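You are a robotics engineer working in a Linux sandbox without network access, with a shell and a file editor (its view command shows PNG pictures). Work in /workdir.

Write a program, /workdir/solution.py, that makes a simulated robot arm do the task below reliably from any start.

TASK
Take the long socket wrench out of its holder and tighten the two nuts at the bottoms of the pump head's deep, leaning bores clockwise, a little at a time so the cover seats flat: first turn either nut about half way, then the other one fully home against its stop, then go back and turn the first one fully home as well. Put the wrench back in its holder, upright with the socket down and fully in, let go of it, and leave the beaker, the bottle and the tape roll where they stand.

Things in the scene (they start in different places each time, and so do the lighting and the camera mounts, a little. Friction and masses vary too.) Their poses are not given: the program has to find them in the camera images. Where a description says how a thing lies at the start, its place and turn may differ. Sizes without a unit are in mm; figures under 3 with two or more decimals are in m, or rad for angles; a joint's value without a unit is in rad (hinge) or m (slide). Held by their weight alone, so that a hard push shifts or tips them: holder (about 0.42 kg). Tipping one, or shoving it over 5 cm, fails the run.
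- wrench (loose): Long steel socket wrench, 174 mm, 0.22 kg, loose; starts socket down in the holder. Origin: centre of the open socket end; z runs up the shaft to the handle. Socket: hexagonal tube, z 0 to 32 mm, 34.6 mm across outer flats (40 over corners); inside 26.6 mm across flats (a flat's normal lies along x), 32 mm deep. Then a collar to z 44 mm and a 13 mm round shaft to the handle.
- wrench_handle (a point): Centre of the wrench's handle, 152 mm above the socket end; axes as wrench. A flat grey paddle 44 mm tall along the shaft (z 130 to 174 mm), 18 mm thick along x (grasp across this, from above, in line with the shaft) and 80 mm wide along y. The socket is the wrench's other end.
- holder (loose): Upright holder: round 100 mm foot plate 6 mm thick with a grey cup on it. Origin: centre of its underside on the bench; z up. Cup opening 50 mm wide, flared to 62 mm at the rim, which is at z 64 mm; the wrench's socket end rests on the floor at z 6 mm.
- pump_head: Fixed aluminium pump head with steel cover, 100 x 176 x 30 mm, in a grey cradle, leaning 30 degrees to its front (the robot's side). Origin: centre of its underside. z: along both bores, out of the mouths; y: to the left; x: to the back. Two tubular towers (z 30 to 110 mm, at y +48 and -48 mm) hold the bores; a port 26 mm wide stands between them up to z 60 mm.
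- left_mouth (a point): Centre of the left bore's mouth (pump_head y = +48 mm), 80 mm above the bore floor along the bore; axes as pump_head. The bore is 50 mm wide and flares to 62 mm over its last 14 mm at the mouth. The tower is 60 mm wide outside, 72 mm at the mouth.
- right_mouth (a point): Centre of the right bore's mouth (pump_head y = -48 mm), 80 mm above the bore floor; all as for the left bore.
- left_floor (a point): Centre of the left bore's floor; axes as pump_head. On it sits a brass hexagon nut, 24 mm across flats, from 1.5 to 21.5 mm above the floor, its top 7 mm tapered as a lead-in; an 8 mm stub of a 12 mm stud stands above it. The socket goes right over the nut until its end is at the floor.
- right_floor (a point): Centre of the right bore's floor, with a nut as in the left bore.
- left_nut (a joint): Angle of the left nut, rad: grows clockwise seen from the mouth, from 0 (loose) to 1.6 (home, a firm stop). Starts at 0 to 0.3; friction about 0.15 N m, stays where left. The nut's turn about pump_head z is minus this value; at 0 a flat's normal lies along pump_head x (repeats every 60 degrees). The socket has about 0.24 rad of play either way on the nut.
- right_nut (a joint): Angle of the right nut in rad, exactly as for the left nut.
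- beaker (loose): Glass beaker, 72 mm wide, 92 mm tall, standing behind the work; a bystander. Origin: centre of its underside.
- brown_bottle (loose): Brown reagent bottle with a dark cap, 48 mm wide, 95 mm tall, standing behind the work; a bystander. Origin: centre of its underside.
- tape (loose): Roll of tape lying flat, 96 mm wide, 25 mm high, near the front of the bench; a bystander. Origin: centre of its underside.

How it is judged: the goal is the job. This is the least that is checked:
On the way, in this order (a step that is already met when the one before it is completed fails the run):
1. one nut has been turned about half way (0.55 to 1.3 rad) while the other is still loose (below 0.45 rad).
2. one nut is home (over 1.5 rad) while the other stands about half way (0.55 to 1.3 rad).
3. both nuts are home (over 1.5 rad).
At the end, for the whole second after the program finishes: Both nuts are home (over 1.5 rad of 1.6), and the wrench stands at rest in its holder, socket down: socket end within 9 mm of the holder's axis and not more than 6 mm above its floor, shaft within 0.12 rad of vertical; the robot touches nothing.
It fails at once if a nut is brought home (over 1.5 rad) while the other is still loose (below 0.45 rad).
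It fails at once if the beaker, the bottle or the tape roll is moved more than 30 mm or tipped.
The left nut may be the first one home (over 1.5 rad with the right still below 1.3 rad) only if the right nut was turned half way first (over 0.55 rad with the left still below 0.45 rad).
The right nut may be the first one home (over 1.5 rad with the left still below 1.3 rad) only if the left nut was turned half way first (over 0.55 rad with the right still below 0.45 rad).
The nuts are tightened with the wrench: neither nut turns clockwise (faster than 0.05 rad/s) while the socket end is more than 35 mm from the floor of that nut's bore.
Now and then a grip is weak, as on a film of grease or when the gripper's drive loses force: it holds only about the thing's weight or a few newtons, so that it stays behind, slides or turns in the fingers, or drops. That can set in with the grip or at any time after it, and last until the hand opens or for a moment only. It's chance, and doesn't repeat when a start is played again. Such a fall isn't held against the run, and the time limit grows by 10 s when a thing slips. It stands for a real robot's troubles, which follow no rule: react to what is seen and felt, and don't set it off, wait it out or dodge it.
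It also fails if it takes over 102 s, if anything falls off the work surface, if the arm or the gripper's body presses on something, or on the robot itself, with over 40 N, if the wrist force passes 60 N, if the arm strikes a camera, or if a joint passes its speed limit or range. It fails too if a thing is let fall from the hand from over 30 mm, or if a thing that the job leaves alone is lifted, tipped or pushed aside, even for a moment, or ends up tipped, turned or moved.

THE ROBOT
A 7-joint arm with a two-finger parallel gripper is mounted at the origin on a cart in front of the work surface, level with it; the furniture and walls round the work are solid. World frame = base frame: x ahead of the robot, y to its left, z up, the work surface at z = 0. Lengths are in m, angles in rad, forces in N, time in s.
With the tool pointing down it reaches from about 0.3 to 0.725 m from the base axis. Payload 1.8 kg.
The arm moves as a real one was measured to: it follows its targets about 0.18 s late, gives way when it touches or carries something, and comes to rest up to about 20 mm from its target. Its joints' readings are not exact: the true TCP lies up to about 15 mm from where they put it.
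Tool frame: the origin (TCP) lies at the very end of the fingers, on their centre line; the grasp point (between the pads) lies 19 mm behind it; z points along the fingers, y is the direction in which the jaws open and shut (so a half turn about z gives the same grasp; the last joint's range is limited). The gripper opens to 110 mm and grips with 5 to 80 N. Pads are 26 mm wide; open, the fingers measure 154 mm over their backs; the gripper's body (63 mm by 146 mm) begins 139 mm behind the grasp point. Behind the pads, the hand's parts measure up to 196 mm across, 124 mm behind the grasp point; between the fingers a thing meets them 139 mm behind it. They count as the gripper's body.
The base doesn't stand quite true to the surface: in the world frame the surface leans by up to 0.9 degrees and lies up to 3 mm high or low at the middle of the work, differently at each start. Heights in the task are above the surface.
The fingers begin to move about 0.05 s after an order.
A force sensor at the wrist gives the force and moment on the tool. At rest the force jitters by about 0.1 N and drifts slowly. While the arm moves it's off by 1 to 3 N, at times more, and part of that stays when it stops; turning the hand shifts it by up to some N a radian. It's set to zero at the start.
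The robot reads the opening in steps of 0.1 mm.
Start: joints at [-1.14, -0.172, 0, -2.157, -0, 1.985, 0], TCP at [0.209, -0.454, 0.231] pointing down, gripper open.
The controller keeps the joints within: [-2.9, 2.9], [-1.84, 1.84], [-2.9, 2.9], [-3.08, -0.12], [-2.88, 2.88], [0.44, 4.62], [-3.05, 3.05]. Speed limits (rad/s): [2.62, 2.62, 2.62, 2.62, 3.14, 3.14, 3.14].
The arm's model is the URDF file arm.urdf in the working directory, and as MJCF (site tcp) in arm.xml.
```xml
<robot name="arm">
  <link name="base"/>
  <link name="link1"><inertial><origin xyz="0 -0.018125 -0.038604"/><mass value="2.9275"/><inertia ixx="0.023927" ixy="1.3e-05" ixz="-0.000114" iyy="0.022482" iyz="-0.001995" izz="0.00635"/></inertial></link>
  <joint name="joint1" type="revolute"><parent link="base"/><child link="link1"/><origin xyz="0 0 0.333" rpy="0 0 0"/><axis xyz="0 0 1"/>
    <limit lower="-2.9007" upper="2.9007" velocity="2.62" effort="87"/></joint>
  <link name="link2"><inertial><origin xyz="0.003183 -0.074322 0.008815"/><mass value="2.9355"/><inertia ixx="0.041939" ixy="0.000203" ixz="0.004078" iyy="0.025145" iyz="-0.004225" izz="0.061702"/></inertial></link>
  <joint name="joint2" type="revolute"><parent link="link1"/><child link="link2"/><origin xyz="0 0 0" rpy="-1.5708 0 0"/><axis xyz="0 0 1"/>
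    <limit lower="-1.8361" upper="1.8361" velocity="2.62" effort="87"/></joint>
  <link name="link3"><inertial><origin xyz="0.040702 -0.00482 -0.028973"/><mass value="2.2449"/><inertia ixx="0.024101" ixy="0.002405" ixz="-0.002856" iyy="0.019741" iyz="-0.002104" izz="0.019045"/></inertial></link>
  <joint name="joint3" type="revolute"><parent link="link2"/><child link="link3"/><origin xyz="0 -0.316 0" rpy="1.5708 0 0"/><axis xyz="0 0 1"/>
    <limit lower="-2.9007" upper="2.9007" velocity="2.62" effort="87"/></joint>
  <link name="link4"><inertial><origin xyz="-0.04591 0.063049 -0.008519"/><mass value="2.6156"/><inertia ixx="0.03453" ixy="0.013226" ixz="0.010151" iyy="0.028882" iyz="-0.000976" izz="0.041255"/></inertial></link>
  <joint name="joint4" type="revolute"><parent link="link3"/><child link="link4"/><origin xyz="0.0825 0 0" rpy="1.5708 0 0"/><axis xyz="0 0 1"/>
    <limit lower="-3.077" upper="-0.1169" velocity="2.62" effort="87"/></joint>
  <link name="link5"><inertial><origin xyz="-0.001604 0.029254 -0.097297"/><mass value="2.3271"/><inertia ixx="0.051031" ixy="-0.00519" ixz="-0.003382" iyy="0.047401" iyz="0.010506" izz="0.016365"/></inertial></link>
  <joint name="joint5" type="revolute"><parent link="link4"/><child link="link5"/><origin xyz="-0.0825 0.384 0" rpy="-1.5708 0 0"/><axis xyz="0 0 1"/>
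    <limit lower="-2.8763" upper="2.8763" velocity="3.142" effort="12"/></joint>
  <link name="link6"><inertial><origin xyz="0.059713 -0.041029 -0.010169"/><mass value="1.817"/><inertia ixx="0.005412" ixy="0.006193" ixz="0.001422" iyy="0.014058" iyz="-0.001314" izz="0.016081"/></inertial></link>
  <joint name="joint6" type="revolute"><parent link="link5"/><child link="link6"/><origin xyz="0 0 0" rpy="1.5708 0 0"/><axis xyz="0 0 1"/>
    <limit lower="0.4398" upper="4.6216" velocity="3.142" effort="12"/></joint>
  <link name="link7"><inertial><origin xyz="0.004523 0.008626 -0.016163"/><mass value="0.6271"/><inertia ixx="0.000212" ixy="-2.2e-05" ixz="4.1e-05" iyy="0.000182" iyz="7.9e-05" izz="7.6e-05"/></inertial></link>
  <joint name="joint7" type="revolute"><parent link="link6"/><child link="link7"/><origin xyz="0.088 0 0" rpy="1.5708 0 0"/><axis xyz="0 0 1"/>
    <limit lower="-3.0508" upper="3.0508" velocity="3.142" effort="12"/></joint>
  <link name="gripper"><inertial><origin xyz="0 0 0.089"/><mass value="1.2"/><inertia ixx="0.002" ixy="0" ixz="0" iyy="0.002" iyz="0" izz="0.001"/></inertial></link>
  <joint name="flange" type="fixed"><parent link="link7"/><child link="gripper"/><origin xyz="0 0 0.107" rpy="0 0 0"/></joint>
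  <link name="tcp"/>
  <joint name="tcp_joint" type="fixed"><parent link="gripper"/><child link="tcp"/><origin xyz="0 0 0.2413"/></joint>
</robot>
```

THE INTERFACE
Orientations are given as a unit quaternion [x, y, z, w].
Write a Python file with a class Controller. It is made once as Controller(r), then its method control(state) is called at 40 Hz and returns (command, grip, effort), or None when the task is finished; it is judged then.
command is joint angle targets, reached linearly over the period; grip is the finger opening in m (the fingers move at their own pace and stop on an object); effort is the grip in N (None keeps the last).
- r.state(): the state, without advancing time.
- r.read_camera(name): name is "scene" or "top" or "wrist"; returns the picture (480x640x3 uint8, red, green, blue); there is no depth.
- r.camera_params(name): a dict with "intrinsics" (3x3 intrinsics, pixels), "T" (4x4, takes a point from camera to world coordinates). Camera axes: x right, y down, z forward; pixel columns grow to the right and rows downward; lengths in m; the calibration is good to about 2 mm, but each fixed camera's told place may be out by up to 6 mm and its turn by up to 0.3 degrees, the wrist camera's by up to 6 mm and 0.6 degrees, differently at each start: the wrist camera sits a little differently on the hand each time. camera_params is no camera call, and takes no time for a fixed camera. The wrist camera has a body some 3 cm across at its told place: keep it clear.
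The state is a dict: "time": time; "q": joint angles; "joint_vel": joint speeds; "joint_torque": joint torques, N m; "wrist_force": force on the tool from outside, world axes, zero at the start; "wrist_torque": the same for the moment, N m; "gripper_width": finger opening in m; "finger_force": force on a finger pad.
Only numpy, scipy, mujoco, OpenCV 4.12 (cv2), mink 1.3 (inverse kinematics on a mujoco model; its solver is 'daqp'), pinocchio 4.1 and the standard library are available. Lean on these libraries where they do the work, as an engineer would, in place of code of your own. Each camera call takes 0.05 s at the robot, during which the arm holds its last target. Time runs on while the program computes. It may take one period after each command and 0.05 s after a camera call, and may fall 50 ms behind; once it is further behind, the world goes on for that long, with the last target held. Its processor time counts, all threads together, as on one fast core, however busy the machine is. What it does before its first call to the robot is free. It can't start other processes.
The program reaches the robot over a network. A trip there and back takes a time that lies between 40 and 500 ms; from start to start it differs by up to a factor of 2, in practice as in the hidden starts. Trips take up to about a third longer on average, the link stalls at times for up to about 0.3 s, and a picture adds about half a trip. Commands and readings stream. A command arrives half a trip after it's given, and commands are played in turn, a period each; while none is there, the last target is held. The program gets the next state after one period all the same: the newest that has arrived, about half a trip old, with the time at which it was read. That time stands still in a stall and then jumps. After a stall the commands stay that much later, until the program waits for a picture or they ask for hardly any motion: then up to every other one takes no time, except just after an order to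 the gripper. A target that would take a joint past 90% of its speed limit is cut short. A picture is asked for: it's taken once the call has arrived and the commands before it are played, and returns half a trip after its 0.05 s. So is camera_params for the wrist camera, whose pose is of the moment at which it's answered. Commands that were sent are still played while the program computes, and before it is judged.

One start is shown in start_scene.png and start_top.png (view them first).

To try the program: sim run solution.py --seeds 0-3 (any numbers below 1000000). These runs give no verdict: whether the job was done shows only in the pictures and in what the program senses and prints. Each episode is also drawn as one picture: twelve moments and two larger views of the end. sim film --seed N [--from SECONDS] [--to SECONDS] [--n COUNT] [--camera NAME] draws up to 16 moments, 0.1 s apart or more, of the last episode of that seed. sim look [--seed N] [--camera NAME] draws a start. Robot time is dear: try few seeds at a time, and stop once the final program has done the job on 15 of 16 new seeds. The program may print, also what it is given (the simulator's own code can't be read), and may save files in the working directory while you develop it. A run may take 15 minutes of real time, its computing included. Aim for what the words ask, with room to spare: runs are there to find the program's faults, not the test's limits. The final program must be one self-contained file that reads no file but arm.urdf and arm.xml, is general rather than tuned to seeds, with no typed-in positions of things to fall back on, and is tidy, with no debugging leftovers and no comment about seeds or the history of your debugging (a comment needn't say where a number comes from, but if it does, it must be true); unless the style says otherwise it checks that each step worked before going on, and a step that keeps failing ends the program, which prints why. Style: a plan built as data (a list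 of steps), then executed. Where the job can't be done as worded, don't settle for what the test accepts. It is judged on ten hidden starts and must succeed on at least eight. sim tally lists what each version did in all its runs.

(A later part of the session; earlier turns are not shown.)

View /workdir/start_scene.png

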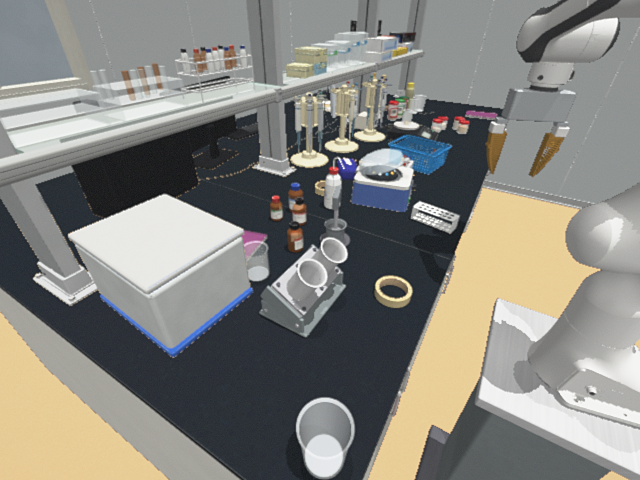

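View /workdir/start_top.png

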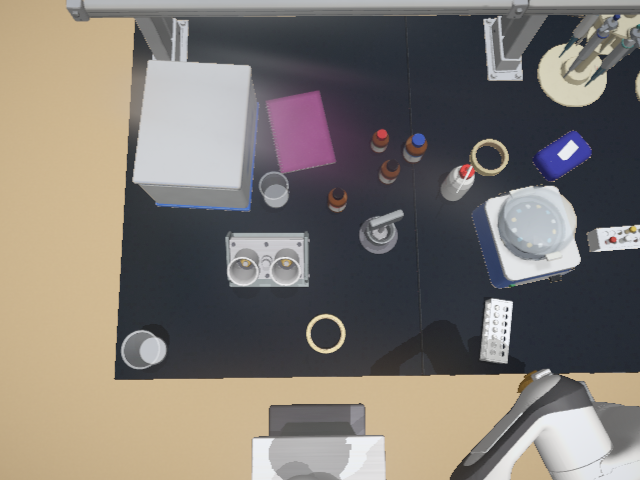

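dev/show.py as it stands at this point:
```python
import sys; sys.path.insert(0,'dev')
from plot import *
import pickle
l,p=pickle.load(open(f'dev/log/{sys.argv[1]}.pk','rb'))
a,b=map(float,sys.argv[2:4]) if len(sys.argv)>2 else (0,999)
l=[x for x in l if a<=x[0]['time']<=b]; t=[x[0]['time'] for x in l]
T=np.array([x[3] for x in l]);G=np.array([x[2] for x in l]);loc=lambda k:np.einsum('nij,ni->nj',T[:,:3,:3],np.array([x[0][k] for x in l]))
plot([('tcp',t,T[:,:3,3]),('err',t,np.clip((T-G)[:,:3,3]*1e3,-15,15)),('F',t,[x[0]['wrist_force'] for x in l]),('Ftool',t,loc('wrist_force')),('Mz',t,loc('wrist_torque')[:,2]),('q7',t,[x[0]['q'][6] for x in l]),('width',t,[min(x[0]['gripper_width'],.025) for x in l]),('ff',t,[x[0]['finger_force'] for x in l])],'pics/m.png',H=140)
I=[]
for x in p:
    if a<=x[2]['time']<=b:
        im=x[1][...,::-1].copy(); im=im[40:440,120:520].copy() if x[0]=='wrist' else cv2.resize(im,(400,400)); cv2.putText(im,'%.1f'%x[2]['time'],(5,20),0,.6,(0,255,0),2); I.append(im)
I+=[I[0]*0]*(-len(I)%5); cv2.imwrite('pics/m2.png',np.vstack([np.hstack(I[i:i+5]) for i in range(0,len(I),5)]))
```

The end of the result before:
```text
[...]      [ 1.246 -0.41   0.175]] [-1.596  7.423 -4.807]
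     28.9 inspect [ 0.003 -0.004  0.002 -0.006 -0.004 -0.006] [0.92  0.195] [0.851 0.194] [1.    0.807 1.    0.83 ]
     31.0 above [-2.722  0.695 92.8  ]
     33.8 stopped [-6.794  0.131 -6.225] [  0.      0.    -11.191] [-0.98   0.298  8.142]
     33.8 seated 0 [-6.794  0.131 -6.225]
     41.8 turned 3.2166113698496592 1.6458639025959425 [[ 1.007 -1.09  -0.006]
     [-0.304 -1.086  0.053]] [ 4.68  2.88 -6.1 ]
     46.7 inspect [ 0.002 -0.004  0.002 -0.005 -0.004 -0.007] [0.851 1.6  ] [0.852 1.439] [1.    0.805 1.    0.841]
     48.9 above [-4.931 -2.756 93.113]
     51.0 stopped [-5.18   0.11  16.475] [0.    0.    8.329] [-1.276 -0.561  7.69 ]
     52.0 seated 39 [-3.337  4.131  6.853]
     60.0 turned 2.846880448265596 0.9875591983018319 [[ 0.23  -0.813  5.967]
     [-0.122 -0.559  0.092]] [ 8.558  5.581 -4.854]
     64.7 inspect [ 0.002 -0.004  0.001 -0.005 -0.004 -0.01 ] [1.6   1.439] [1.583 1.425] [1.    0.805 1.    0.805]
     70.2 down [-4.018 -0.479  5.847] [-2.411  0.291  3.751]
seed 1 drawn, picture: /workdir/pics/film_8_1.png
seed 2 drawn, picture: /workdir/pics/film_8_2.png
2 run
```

```bash
cd /workdir; python dev/show.py 08171
```

View /workdir/pics/m.png

View /workdir/pics/m2.png

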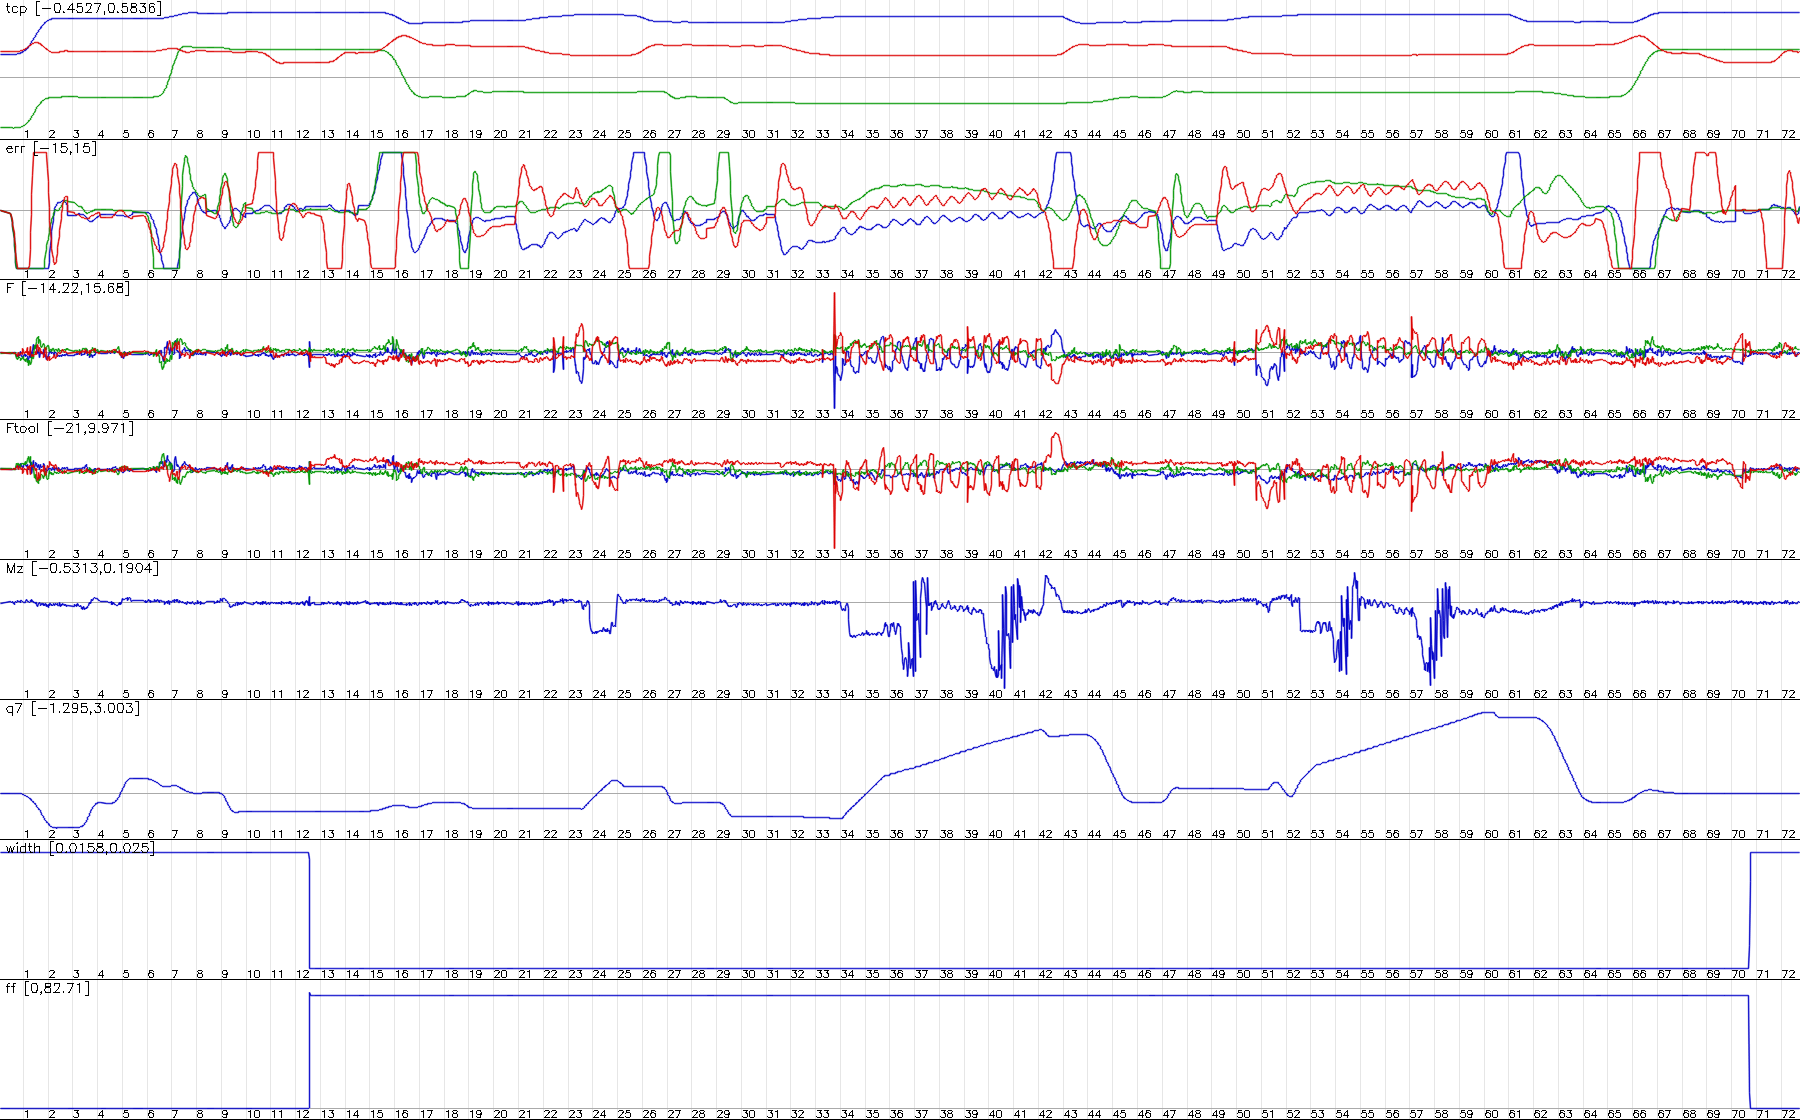

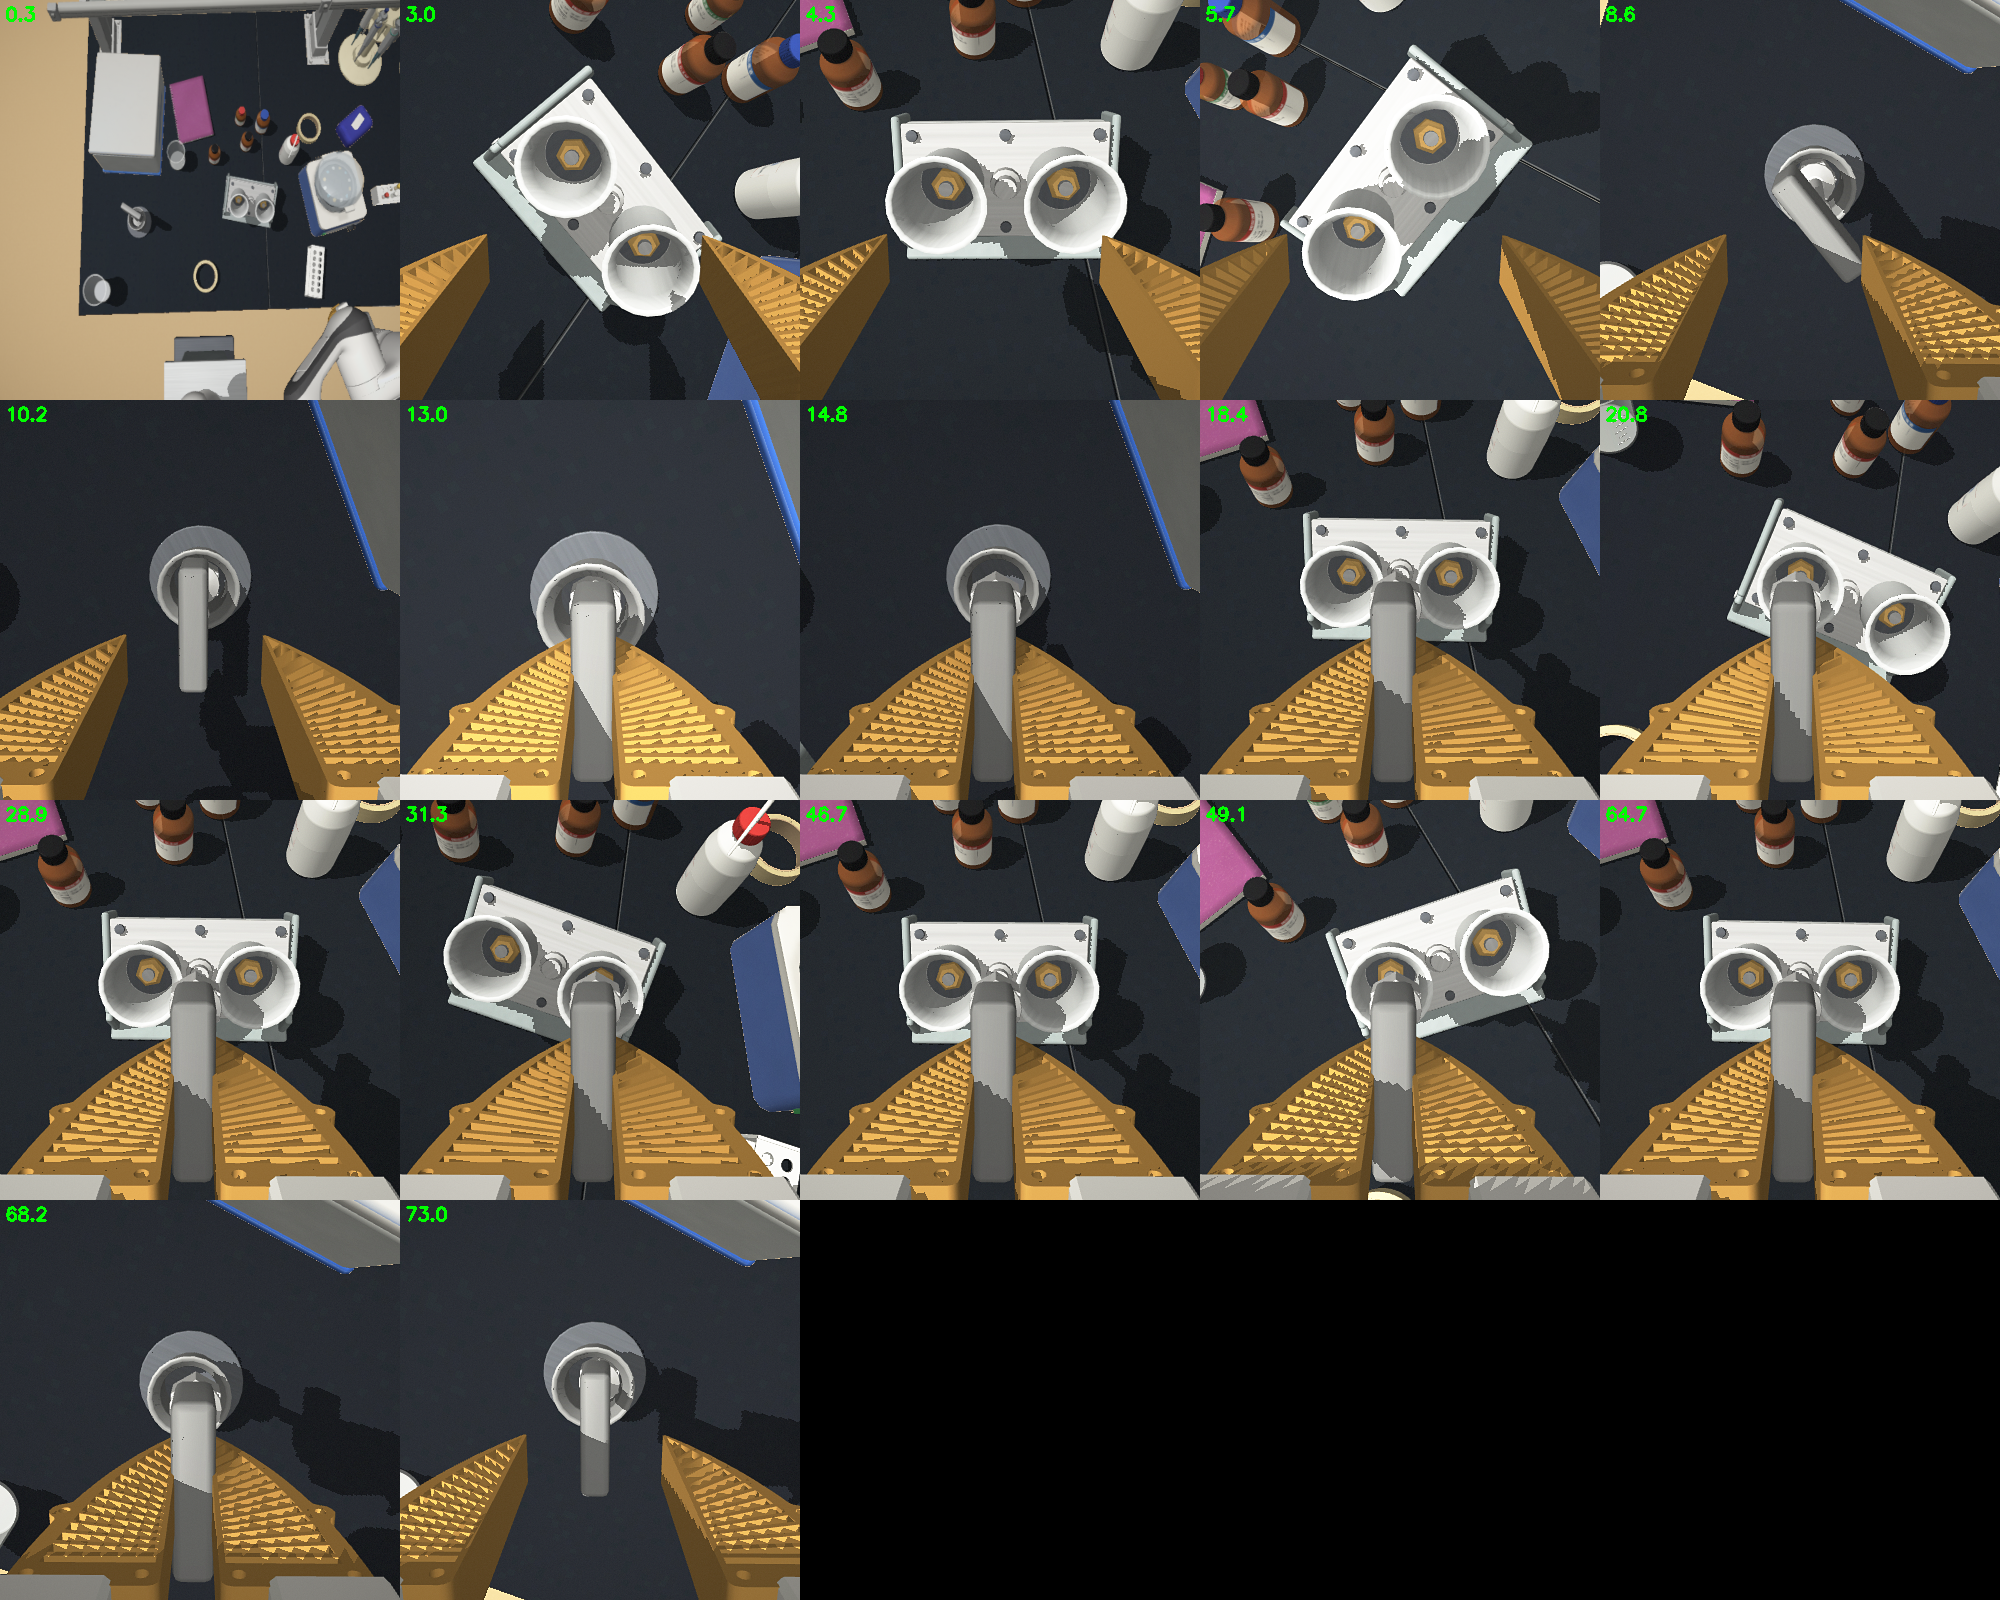

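```bash
cd /workdir; cat > dev/v5.py <<'E'
import sys,pickle
exec(open('solution.py').read())
np.set_printoptions(precision=4,suppress=True,linewidth=170)
for tag in sys.argv[1:]:
    l,p=pickle.load(open(f'dev/log/{tag}.pk','rb')); c=p[-1][4]; arm=Arm(l[0][0]); P=c['pump']
    for n,im,st,_,k in p[1:]:
        T=arm.forward(st['q']); rel=inv(P)@T
        if np.hypot(*rel[:2,3])>.08: continue
        v=View(im,c['intrinsics'],T@c['mount']); a=np.array(list(k['nuts'].values()))
        x,sh=fit([v],lambda x:(pump_parts(P@pose(x[:3],x[3:6]),a+x[6:8]),SAME),[.02]*3+[.02,.02,.1,.5,.5],(8,5,3,2))
        print(round(st['time'],1),(rel[:3,3]*1e3).round(),(x[:3]*1e3).round(1),x[3:6],sh.round(2),st['q'].round(3),st['joint_torque'].round(1))
E
python dev/v5.py 08171; ls dev/log; python dev/show.py 08171 30 42
```

View /workdir/pics/m.png

```text
3.0 [ -5.   9. 167.] [-0.5  0.  -0.8] [ 0.0011 -0.0019 -0.0074] [1.   0.53 0.56 0.88] [-0.35  -0.406  0.003 -2.616  0.232  2.712 -1.269] [ -1.  -18.7  -1.1  27.8  -0.    3.5  -0.5]
4.3 [ -5.   7. 166.] [ 0.7 -0.7 -0.2] [-0.0053 -0.0056  0.0032] [0.83 0.93 0.83 0.9 ] [-0.35  -0.399 -0.001 -2.613  0.232  2.713 -0.376] [  0.3 -19.   -0.3  26.4  -0.    4.3  -0.5]
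5.7 [ -5.   6. 166.] [0.  0.  0.7] [-0.0025  0.0001  0.004 ] [0.61 0.86 1.   0.56] [-0.35  -0.4   -0.001 -2.614  0.232  2.717  0.526] [  0.3 -21.   -0.3  27.   -0.2   3.8  -0.5]
18.4 [ -4.   1. 233.] [ 1.2 -3.5  0.5] [-0.0079 -0.0044 -0.0061] [1.   0.82 1.   0.81] [-0.386 -0.583 -0.001 -2.607  0.181  2.531 -0.359] [ -0.4 -14.7   0.   29.    0.6   4.8   0.4]
20.8 [ -3.  49. 222.] [ 4.9 -1.5  1.6] [-0.0044 -0.0107 -0.006 ] [0.61 0.64 0.58 0.97] [-0.268 -0.587 -0.001 -2.644  0.081  2.585 -0.568] [  0.1 -16.3   0.1  29.9  -0.2   4.9   0.2]
28.9 [ -4.   0. 231.] [ 2.7 -4.   1.7] [-0.0094 -0.0073 -0.0059] [1.   0.8  1.   0.84] [-0.387 -0.584 -0.    -2.615  0.183  2.544 -0.361] [  0.6 -16.7  -0.   29.7  -0.3   4.9   0.4]
31.3 [ -2. -47. 223.] [-0.8 -4.8 -0.3] [-0.0079 -0.0027 -0.0095] [0.83 0.99 0.42 0.76] [-0.489 -0.512 -0.    -2.568  0.275  2.551 -0.856] [  0.3 -19.2  -0.4  29.9  -0.2   3.8   0.5]
46.7 [ -1.   0. 233.] [ 2.6 -4.2  1.7] [-0.0091 -0.007  -0.0068] [1.   0.79 1.   0.85] [-0.385 -0.582 -0.001 -2.608  0.181  2.543 -0.349] [ -0.6 -16.8  -0.1  29.2   0.4   4.   -0.4]
49.1 [ -4.  46. 222.] [ 3.4 -1.3  2.1] [-0.006  -0.0059 -0.0059] [0.58 0.66 1.   0.88] [-0.27  -0.588 -0.005 -2.645  0.08   2.584  0.154] [ -0.  -14.7   0.1  29.8   1.5   5.   -0.5]
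64.7 [ -1.   1. 233.] [ 2.3 -4.   1.4] [-0.0079 -0.0069 -0.0099] [1.   0.8  1.   0.82] [-0.385 -0.584 -0.    -2.608  0.182  2.539 -0.359] [ -0.4 -16.8  -0.7  28.2   1.    4.9   0.5]
08171.pk
```

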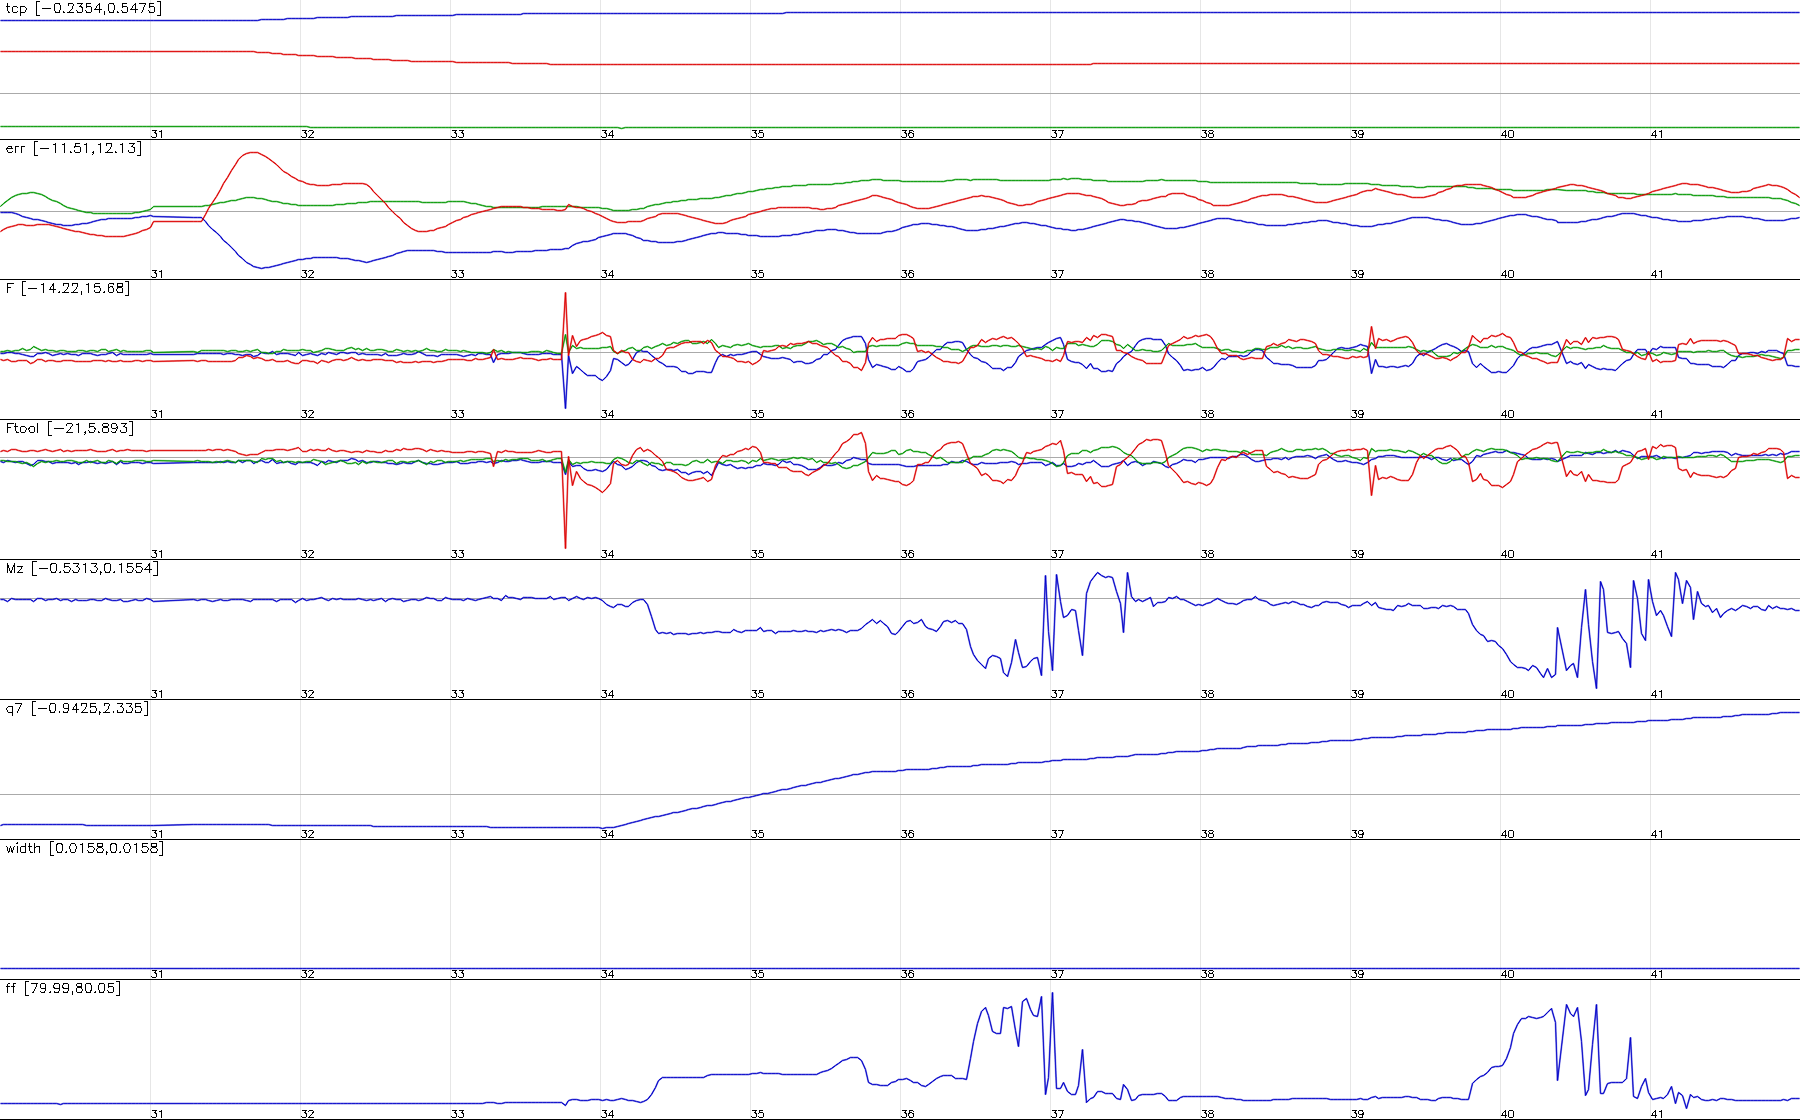

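```bash
cd /workdir; cat > dev/id3.py <<'E'
import pickle,glob,mujoco,numpy as np,sys
np.set_printoptions(precision=2,suppress=True,linewidth=170)
m=mujoco.MjModel.from_xml_path('arm.xml'); d=mujoco.MjData(m)
for f in sorted(glob.glob('dev/e1_*'))+sorted(glob.glob('dev/log/*.pk')):
    l,p=pickle.load(open(f,'rb')); S=[x[0] for x in l]
    t=np.array([s['time'] for s in S]);q=np.array([s['q'] for s in S]);tau=np.array([s['joint_torque'] for s in S]);v=np.array([s['joint_vel'] for s in S])
    A=[];b=[];jj=[]
    for i in range(3,len(t)-3):
        if abs(t[i+2]-t[i-2]-.1)>.012 or np.linalg.norm(S[i]['wrist_force'])>4.5 or abs(v[i]).max()>1: continue
        held=S[i]['finger_force']>40
        if held and S[i]['q'] is not None and len(l[i])>3 and l[i][3][2,3]<.24: continue
        d.qpos[:]=q[i];d.qvel[:]=v[i];mujoco.mj_forward(m,d);a=np.zeros(7);mujoco.mj_mulM(m,d,a,(v[i+2]-v[i-2])/(t[i+2]-t[i-2]));r=tau[i]-d.qfrc_bias-a
        J=np.zeros((6,7));mujoco.mj_jacSite(m,d,J[:3],J[3:],0);z=d.site_xmat[0].reshape(3,3)[:,2];Mo=J[3:].T@np.cross(z,[0,0,1])
        for j in range(7):
            if abs(v[i,j])>.02:
                e=np.eye(7)[j];A.append(np.r_[e*np.sign(v[i,j]),e*v[i,j],e[[1,3,5]],J[2,j],Mo[j],held*J[2,j],held*Mo[j]]);b.append(r[j]);jj.append(j)
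    A=np.array(A);b=np.array(b);jj=np.array(jj)
    for keep in (np.r_[0:14,17:21],np.r_[0:17,19:21]):
        x=np.linalg.solve(A[:,keep].T@A[:,keep]+.05*np.eye(len(keep)),A[:,keep].T@b);r=A[:,keep]@x-b
        print(f[-9:],'F',x[:7],'V',x[7:14],'rest',x[14:],r.std().round(3))
E
python dev/id3.py
```

```text
_0.472.pk F [0.87 1.15 0.49 1.23 0.84 0.65 0.52] V [ 0.26  0.24  0.01 -0.06  0.31 -0.1   0.05] rest [ 2.53 -0.53  0.    0.  ] 0.149
_0.472.pk F [0.87 1.24 0.5  1.07 0.83 0.62 0.52] V [ 0.26 -0.1   0.01  0.07  0.32 -0.1   0.05] rest [-0.94  1.47  0.17  0.    0.  ] 0.145
_0.572.pk F [0.57 1.05 0.86 1.09 0.83 0.77 0.52] V [ 0.15 -0.32  0.02  0.01 -0.05 -0.38  0.03] rest [ 2.84 -0.66  0.    0.  ] 0.143
_0.572.pk F [0.57 1.06 0.85 1.07 0.83 0.6  0.52] V [ 0.15 -0.64  0.02  0.02 -0.05 -0.06  0.03] rest [-1.33  1.42  0.14  0.    0.  ] 0.16
/08171.pk F [0.74 1.18 0.7  1.04 0.81 0.54 0.51] V [ 0.39  0.36  0.38 -0.18  0.18  0.13  0.06] rest [ 3.07 -0.98  2.51 -0.25] 0.207
/08171.pk F [0.74 1.23 0.71 1.04 0.81 0.58 0.51] V [ 0.39  0.22  0.37 -0.19  0.18 -0.01  0.06] rest [-1.5   1.51  0.25  2.43 -0.49] 0.275
```

```bash
cd /workdir; cat > dev/t.py <<'E'
import sys,pickle
exec(open('solution.py').read())
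np.set_printoptions(precision=1,suppress=True,linewidth=190)
l,p=pickle.load(open(f'dev/log/{sys.argv[1]}.pk','rb')); arm=Arm(l[0][0])
for st,c,G,T,_ in l[::3]:
    if float(sys.argv[2])<st['time']<float(sys.argv[3]):
        arm.q=st['q']; q=arm.solve(G); print(round(st['time'],2),(q-st['q'])*1e3,(c[0]-q)*1e3,st['joint_vel']*1e3,(T-G)[:3,3]*1e3)
E
python dev/t.py 08171 18.4 23.5
```

```text
18.43 [ 2.1 -1.1  0.6 -0.9 -1.8 12.4  0.4] [  9.4 -31.7  -3.8 -15.7 -13.5  12.  -26.6] [-1.5  2.  10.5 -1.2 -0.  -1.2  1.1] [-2.8  0.7 -2.9]
18.5 [  9.2  -2.1  -0.2  -3.4  -7.6  15.1 -12.7] [ 18.5 -38.5  -7.2 -22.6 -19.9  15.8 -40.7] [ 1.6  2.1  7.2  0.6  3.1  2.2 -1.2] [-3.4 -1.8 -2.5]
18.57 [ 24.1  -3.6  -0.5  -8.3 -19.7  20.8 -39.9] [ 30.  -41.5  -8.8 -28.1 -29.4  20.9 -64.3] [ 1.4 -0.1  3.8  0.7 -0.2 -0.7  2.3] [-5.  -7.5 -1.3]
18.65 [ 45.9  -5.1  -0.6 -14.8 -38.   28.  -77.1] [ 39.7 -42.9  -8.8 -32.  -38.5  25.1 -85.7] [  15.8   -4.5    0.4  -21.2  -18.3   45.1 -115.8] [ -7.2 -16.2   0.4]
18.73 [  67.8   -4.9   -0.6  -18.6  -55.6   31.9 -108.2] [ 43.3 -42.2  -8.8 -32.5 -42.8  26.3 -93.3] [  84.4  -24.2    0.   -60.6 -104.    85.7 -276. ] [ -9.4 -25.4   2.1]
18.8 [  79.8   -2.5   -0.6  -18.1  -64.1   32.2 -120.8] [ 39.5 -25.   -9.2 -20.9 -39.8  25.2 -82.8] [ 187.5  -36.9    0.6  -95.1 -188.8  107.5 -432. ] [-10.9 -30.9   3. ]
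18.88 [  75.7    1.    -0.6  -13.3  -59.    28.  -107.2] [ 30.2   3.6  -9.5  -1.2 -31.2  22.9 -59.6] [ 315.2  -44.2   -2.7 -117.7 -291.   134.3 -608.6] [-10.7 -29.7   2.7]
18.95 [ 55.3   4.4  -0.6  -5.2 -41.9  19.5 -73. ] [ 20.4   7.8  -9.9   7.6 -22.2  14.8 -35.5] [ 404.5  -35.7    1.4 -128.8 -320.4  145.6 -609.5] [ -8.8 -21.7   1.1]
19.02 [ 26.9   6.2  -0.6   3.4 -21.4   9.9 -36.6] [ 13.4  20.7 -10.2  29.2 -16.1  -2.2 -18.9] [ 394.3    5.2    1.4 -101.2 -268.4  117.  -445.2] [-6.1 -9.9 -1.2]
19.1 [  1.    6.   -0.6   9.3  -5.6   3.9 -11.9] [ -6.7  21.4   1.1  30.6   2.7  -4.2 -23.8] [ 281.9   12.7    0.1  -51.  -153.5   42.4 -218.3] [-3.7  1.4 -3.6]
19.18 [-14.    4.4  -0.6  11.1   1.5   2.4  -2.7] [ -9.6  21.7   2.   30.6  21.9  -3.9 -25.6] [117.6  31.5  -2.7   4.  -45.6   0.1 -45.9] [-2.4  8.3 -5.3]
19.25 [-17.5   1.8  -0.6  10.6   2.8   2.4  -1.3] [-10.2  20.1   2.   29.4  23.8  -3.1 -29.1] [ -5.3  36.8 -10.8  14.3  -2.3   3.7   0.3] [-2.  10.  -6.4]
19.32 [-16.5  -1.1   0.9   9.    2.8   2.4  -1.3] [-15.2 -10.9   9.4  10.3  25.8  -3.  -29.1] [-56.7  39.6   0.1  28.9  -2.9  -0.   -2. ] [-1.8  8.8 -6.8]
19.4 [-10.4  -3.7   0.9   6.9   2.1   2.4  -1.3] [-15.4 -20.5   9.3   3.8  26.7  -2.  -30.9] [-96.6  31.3   0.2  24.4  24.9   0.9  -1.3] [-2.   5.7 -6.9]
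19.48 [-3.7 -5.5  0.9  5.2  0.6  2.4 -1.3] [-13.6 -20.5   9.1   3.3  15.1  -0.5 -25.5] [-73.6  16.4   0.3  18.2  18.3  -0.3   1.2] [-2.3  2.3 -6.8]
19.55 [ 0.6 -5.7  0.9  4.8 -0.5  2.3 -1.3] [ -2.  -20.9   1.5   2.9   4.    0.8 -19.6] [-40.1   0.4  -2.9   1.6  11.8   0.6   1.1] [-2.7  0.2 -6.6]
19.62 [ 2.3 -5.3  0.9  4.8 -1.4  2.4 -1.3] [  4.8 -21.3  -2.7   2.6  -5.1   1.8 -15.3] [ -7.2 -10.4  -0.9   0.4  11.1  -2.2  -0.1] [-2.9 -0.6 -6.4]
19.7 [ 2.4 -4.2  0.9  4.8 -1.4  2.4 -1.3] [  5.6 -20.5  -3.3   3.   -6.1   2.5 -16.1] [ -0.3 -13.4  -1.4   1.2   0.1   4.8   1. ] [-2.8 -0.6 -5.8]
19.77 [ 2.4 -3.1  0.9  4.8 -1.4  2.4 -1.3] [  6.4 -19.7  -3.9   3.5  -6.7   3.2 -17. ] [  0.1 -13.2   0.4   0.6   1.2   4.    0.6] [-2.8 -0.7 -5.2]
19.85 [ 2.2 -2.2  0.9  4.8 -1.4  2.4 -1.3] [  7.1 -19.6  -4.5   3.6  -7.2   3.9 -18. ] [ 4.9 -8.8 -1.4 -1.  -0.1 -2.2 -0.1] [-2.7 -0.6 -4.8]
19.93 [ 1.4 -1.6  0.9  4.8 -1.4  2.4 -1.3] [  4.8 -15.   -3.    6.4  -7.    4.5 -19.7] [12.1 -7.6 -1.4  0.1 -1.3  0.5 -1.3] [-2.5 -0.2 -4.4]
20.0 [ 0.4 -1.3  0.9  4.8 -1.4  2.4 -1.2] [  1.1 -11.9  -0.3   8.4  -6.5   5.  -20.9] [12.6  1.7 -0.4  2.   3.7  0.5 -3.4] [-2.4  0.3 -4.3]
20.07 [-0.4 -1.3  0.9  4.8 -1.4  2.4 -0.7] [ -1.7 -11.5   2.3   8.7  -7.6   5.5 -16.3] [ 10.   -0.2   0.2   0.5  -2.1   1.1 -10.5] [-2.3  0.7 -4.3]
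20.15 [-0.8 -1.3  0.9  4.8 -1.4  2.2  0.1] [ -2.7 -11.3   4.3   9.  -10.4   6.   -6.3] [ -0.4   1.3  -2.4  -2.2  -2.5   1.4 -15.2] [-2.2  0.9 -4.2]
20.23 [-0.8 -1.3  0.9  4.8 -1.4  2.   1.3] [ -1.8 -11.1   5.4   9.2 -14.6   6.5   7.4] [-2.6 -2.7 -1.8 -0.3  0.7  2.4 -9.5] [-2.2  0.9 -4.2]
20.3 [-0.8 -1.3  0.9  4.8 -1.4  1.7  1.5] [ -1.5 -11.    5.8  10.4 -16.6   4.9  12.4] [-1.  -1.9  0.7 -0.2 -1.3  9.9 -0.9] [-2.1  0.9 -4.1]
20.38 [-0.8 -1.3  0.9  4.8 -1.4  1.3  1.5] [ -1.4 -10.8   5.8  12.3 -17.9   1.6  14.7] [-1.4 -0.1 -1.7 -1.2  1.4  6.  -0.7] [-2.   0.8 -4. ]
20.45 [-0.8 -1.3  0.9  4.8 -1.4  0.7  1.5] [ -1.3 -11.4   5.9  13.8 -19.2  -2.2  17. ] [-0.9 -1.8 -1.6  0.8 -0.3  9.  -3. ] [-1.8  0.8 -3.9]
20.52 [-0.8 -1.3  0.9  4.8 -1.4  0.3  1.5] [ -0.9 -12.    5.5  14.6 -20.5  -4.9  19.1] [ 0.2 -0.7  0.2  0.7  0.3  4.2 -0.8] [-1.7  0.8 -3.8]
20.83 [-0.8 -1.3  0.7  4.8 -1.4  0.3  1.5] [ -0.4 -12.6   5.3  14.3 -21.7  -4.9  21.4] [ 0.3 -1.8  0.7  0.8 -0.5 -0.6 -1.7] [-1.7  0.8 -3.8]
20.91 [ 0.1 10.8  0.6  3.3 -0.5 13.9  0.9] [ 5.3 39.8 -1.4 28.1  0.9 23.6 -3.1] [ 1.8  0.8 -0.3  1.   0.1 -0.  -1.2] [-4.   1.3  0.1]
20.98 [ 0.9 23.1  0.6  2.   0.5 27.5  0.3] [ 5.4 41.9 -2.1 28.5  6.5 23.  -7.8] [-1.7  0.5 -2.1  1.7 -0.5  2.4  0.6] [-6.2  1.7  4. ]
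21.06 [ 1.8 35.5  0.6  1.   1.8 41.1 -0.4] [  5.4  41.6  -3.1  28.   14.3  22.1 -14.5] [-1.1  3.3 -1.  -0.2  4.2  1.6 -0.8] [-8.5  2.1  7.8]
21.13 [ 2.7 44.5  0.6  0.1  2.9 50.6 -1.2] [  5.7  37.7  -4.1  22.2  18.2  25.4 -23.2] [ -2.4 100.2  -0.1   0.3  -1.  113.1   0.1] [-10.    2.2  10.8]
21.21 [ 3.6 46.2  0.6 -0.6  4.  52.8 -1.9] [  5.3  34.8  -4.6  17.8  21.2  27.9 -31.5] [ -0.4 188.4  -1.9  -0.1  -0.8 178.9   0.2] [-10.2   1.7  11.6]
21.28 [ 4.4 42.9  0.6 -1.1  5.2 52.1 -2.8] [  5.4  32.6  -4.5  14.6  21.8  29.8 -31.4] [ -4.4 236.7  -0.1   0.1   0.5 197.1   1.2] [-10.    1.1  10.5]
21.36 [ 5.3 37.8  0.6 -1.5  6.5 50.  -3.7] [  5.5  31.3  -4.4  12.7  22.4  30.9 -31.5] [  2.9 245.3   3.3   1.   -0.7 215.1  -0.2] [-9.7  0.4  8.6]
21.43 [ 6.  33.   0.6 -1.6  7.8 47.5 -4.7] [  5.6  30.9  -4.4  12.   22.8  31.3 -31.5] [  5.6 230.1  -2.4   1.2   2.8 206.7  -2.3] [-9.3 -0.3  6.9]
21.51 [ 6.3 29.9  0.6 -1.5  8.4 45.5 -5.7] [  5.7  31.2  -4.3  12.6  23.2  30.7 -31.6] [  8.7 206.   -0.3  -1.9  14.6 198.6   2.6] [-9.  -0.6  5.7]
21.58 [ 6.4 28.6  0.6 -1.2  8.6 44.3 -6.7] [  5.8  32.3  -4.3  14.5  23.6  29.3 -31.8] [ 11.4 185.3  -0.4   0.1  19.4 185.   -3.9] [-8.9 -0.7  5.2]
21.66 [ 6.2 28.8  0.6 -0.8  8.7 44.  -7.4] [  5.8  34.1  -4.3  17.5  23.9  27.  -31.9] [ 13.4 173.3   0.9   1.5  22.  173.4  -6.1] [-8.8 -0.6  5.2]
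21.73 [ 6.1 30.1  0.6 -0.1  8.8 44.5 -8. ] [  5.8  36.7  -4.3  21.8  24.1  23.7 -32.1] [ 14.2 161.7  -1.7  -0.8  22.9 161.6 -10.3] [-8.9 -0.4  5.4]
21.81 [ 6.  32.   0.6  0.7  9.  45.5 -8.6] [  5.8  40.1  -4.3  27.4  24.4  19.6 -32.2] [ 14.8 160.5  -0.3  -0.4  24.2 159.8  -9.2] [-9.2 -0.3  5.8]
21.88 [ 6.  33.9  0.6  1.8  9.3 46.4 -9. ] [  5.8  43.3  -4.4  32.9  24.6  15.5 -32.4] [ 13.3 162.3   0.9  -1.7  22.3 159.2 -14.6] [-9.5 -0.1  6. ]
21.96 [ 5.8 33.2  0.6  2.8  9.2 45.  -9.1] [  5.6  36.6  -4.4  30.9  24.3  11.7 -32.1] [ 12.5 171.1   0.4  -0.6  24.  165.  -14.8] [-9.5  0.   5.4]
22.03 [ 5.  27.4  0.6  3.5  8.  38.3 -8.6] [  5.5  30.6  -4.4  29.1  24.    8.5 -31.8] [ 21.3 173.9  -0.3  -1.7  29.4 178.6 -15.6] [-8.6  0.1  3.5]
22.11 [ 4.1 21.3  0.6  4.1  6.9 31.3 -8.2] [  5.5  29.8  -4.3  28.8  24.    8.1 -31.8] [ 19.6 177.4  -1.4   4.3  31.2 175.8 -16.1] [-7.6  0.2  1.5]
22.18 [ 3.  14.9  0.6  4.1  5.8 25.  -7.8] [  4.5  29.6  -5.   28.9  24.3   7.7 -32.8] [ 17.4 173.7  -2.1  16.3  25.  151.7 -12.1] [-6.6  0.4 -0.3]
22.26 [ 2.3 10.8  0.6  3.5  5.4 21.8 -7.9] [  4.6  29.5  -5.   28.8  24.4   7.8 -32.9] [ 14.  125.9  -1.4  21.6  16.2  99.4  -6.3] [-5.9  0.5 -1.5]
22.33 [ 2.  10.1  0.6  3.   5.7 22.  -8.3] [  4.8  29.4  -5.   28.8  24.5   7.8 -32.9] [ 8.3 87.1 -1.4 17.  10.  68.4 -6.2] [-5.8  0.7 -1.7]
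22.41 [ 2.2 11.7  0.6  3.   6.  23.8 -8.6] [  4.9  29.3  -5.   28.7  24.6   7.9 -32.9] [  0.7  63.6   0.2  10.2  13.3  57.  -12.7] [-6.   0.7 -1.2]
22.48 [ 2.7 17.3  0.6  3.4  5.9 28.4 -8.3] [  5.   29.3  -5.   28.7  24.7   8.  -33. ] [ 1.9 10.4  0.3 -1.7 12.7 15.3 -9.6] [-6.7  0.8  0.6]
22.56 [ 3.2 22.1  0.6  4.4  6.4 31.1 -8.5] [  5.1  29.2  -5.   28.6  24.8   8.  -33. ] [  1.1  53.4   0.2  -2.6  12.4  72.9 -10.7] [-7.3  0.7  2.1]
22.63 [ 3.7 24.   0.6  5.4  6.7 30.2 -8.6] [  5.3  29.1  -5.   28.6  24.9   8.1 -33.1] [  8.3  85.2  -0.1   1.9  22.4 110.3 -17.6] [-7.3  0.4  2.8]
22.71 [ 2.8 24.5  0.6  5.8  5.4 28.1 -8.2] [  5.4  29.   -5.1  28.5  25.    8.2 -33.1] [ 23.6  97.4  -0.7  13.1  27.6 107.3 -12.9] [-6.7  0.8  3.4]
22.78 [ 1.8 24.3  0.6  5.6  5.  26.1 -8.5] [  5.5  29.   -5.1  28.4  25.1   8.2 -33.1] [ 19.4 101.8   2.   18.2  23.5 105.4  -8.7] [-6.   1.1  3.9]
22.86 [ 1.2 24.5  0.6  5.3  5.  26.2 -8.9] [  5.7  28.9  -5.1  28.4  25.2   8.3 -33.2] [ 12.8  97.5   1.4  16.3  18.9  77.1 -10.4] [-5.7  1.4  4.3]
22.93 [ 1.  23.8  0.6  5.3  5.2 25.6 -9.4] [  5.8  28.8  -5.1  28.3  25.3   8.4 -33.2] [ 10.9 111.9  -1.4  19.7  18.1  98.5 -13.2] [-5.6  1.5  4.1]
23.01 [ 0.7 22.4  0.6  5.2  5.2 24.3 -9.6] [  5.9  28.7  -5.2  28.3  25.4   8.5 -33.3] [  9.4 116.5   3.4  17.5  20.7  97.5 -10.6] [-5.4  1.6  3.7]
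23.08 [ 0.4 21.1  0.6  5.1  5.2 23.2 -9.8] [  6.1  28.6  -5.2  28.2  25.5   8.5 -33.3] [  9.9 114.3  -0.4  20.   18.3  87.8 -11.4] [-5.1  1.7  3.4]
23.16 [  0.2  20.2   0.6   4.9   5.3  22.5 -10. ] [  6.2  28.5  -5.2  28.2  25.7   8.6 -33.4] [  9.8 107.   -1.8  20.6  18.4  83.7 -13.9] [-5.   1.7  3.1]
23.23 [  0.1  19.8   0.6   4.9   5.5  22.3 -10.2] [  6.4  28.6  -5.3  28.3  25.7   8.6 -33.4] [  8.9 101.9   0.   21.6  19.6  81.2 -16.2] [-4.9  1.8  3. ]
23.31 [  0.3  25.8   0.6   5.2   6.   26.4 -10.5] [  6.5  28.4  -5.3  28.1  25.9   8.8 -33.4] [ -0.2   1.7   1.    2.8  11.   -5.1 -10.9] [-5.2  1.9  5.3]
23.38 [ 0.3 25.6  0.6  5.2  5.3 26.3 35.2] [ -3.  -37.8   1.6  -3.2  -6.6 -26.2 102.8] [  0.5   0.2  -0.7  -2.    9.2   5.1 -13.7] [-5.2  1.9  5.2]
23.46 [ -0.1  20.9   0.6   4.3   3.3  22.5 104.4] [ -5.3 -50.2   2.8 -15.4 -21.7 -22.4 135.1] [ -0.7   2.3   0.4  -0.9  15.6   4.5 -11.6] [-4.5  1.8  4. ]
```

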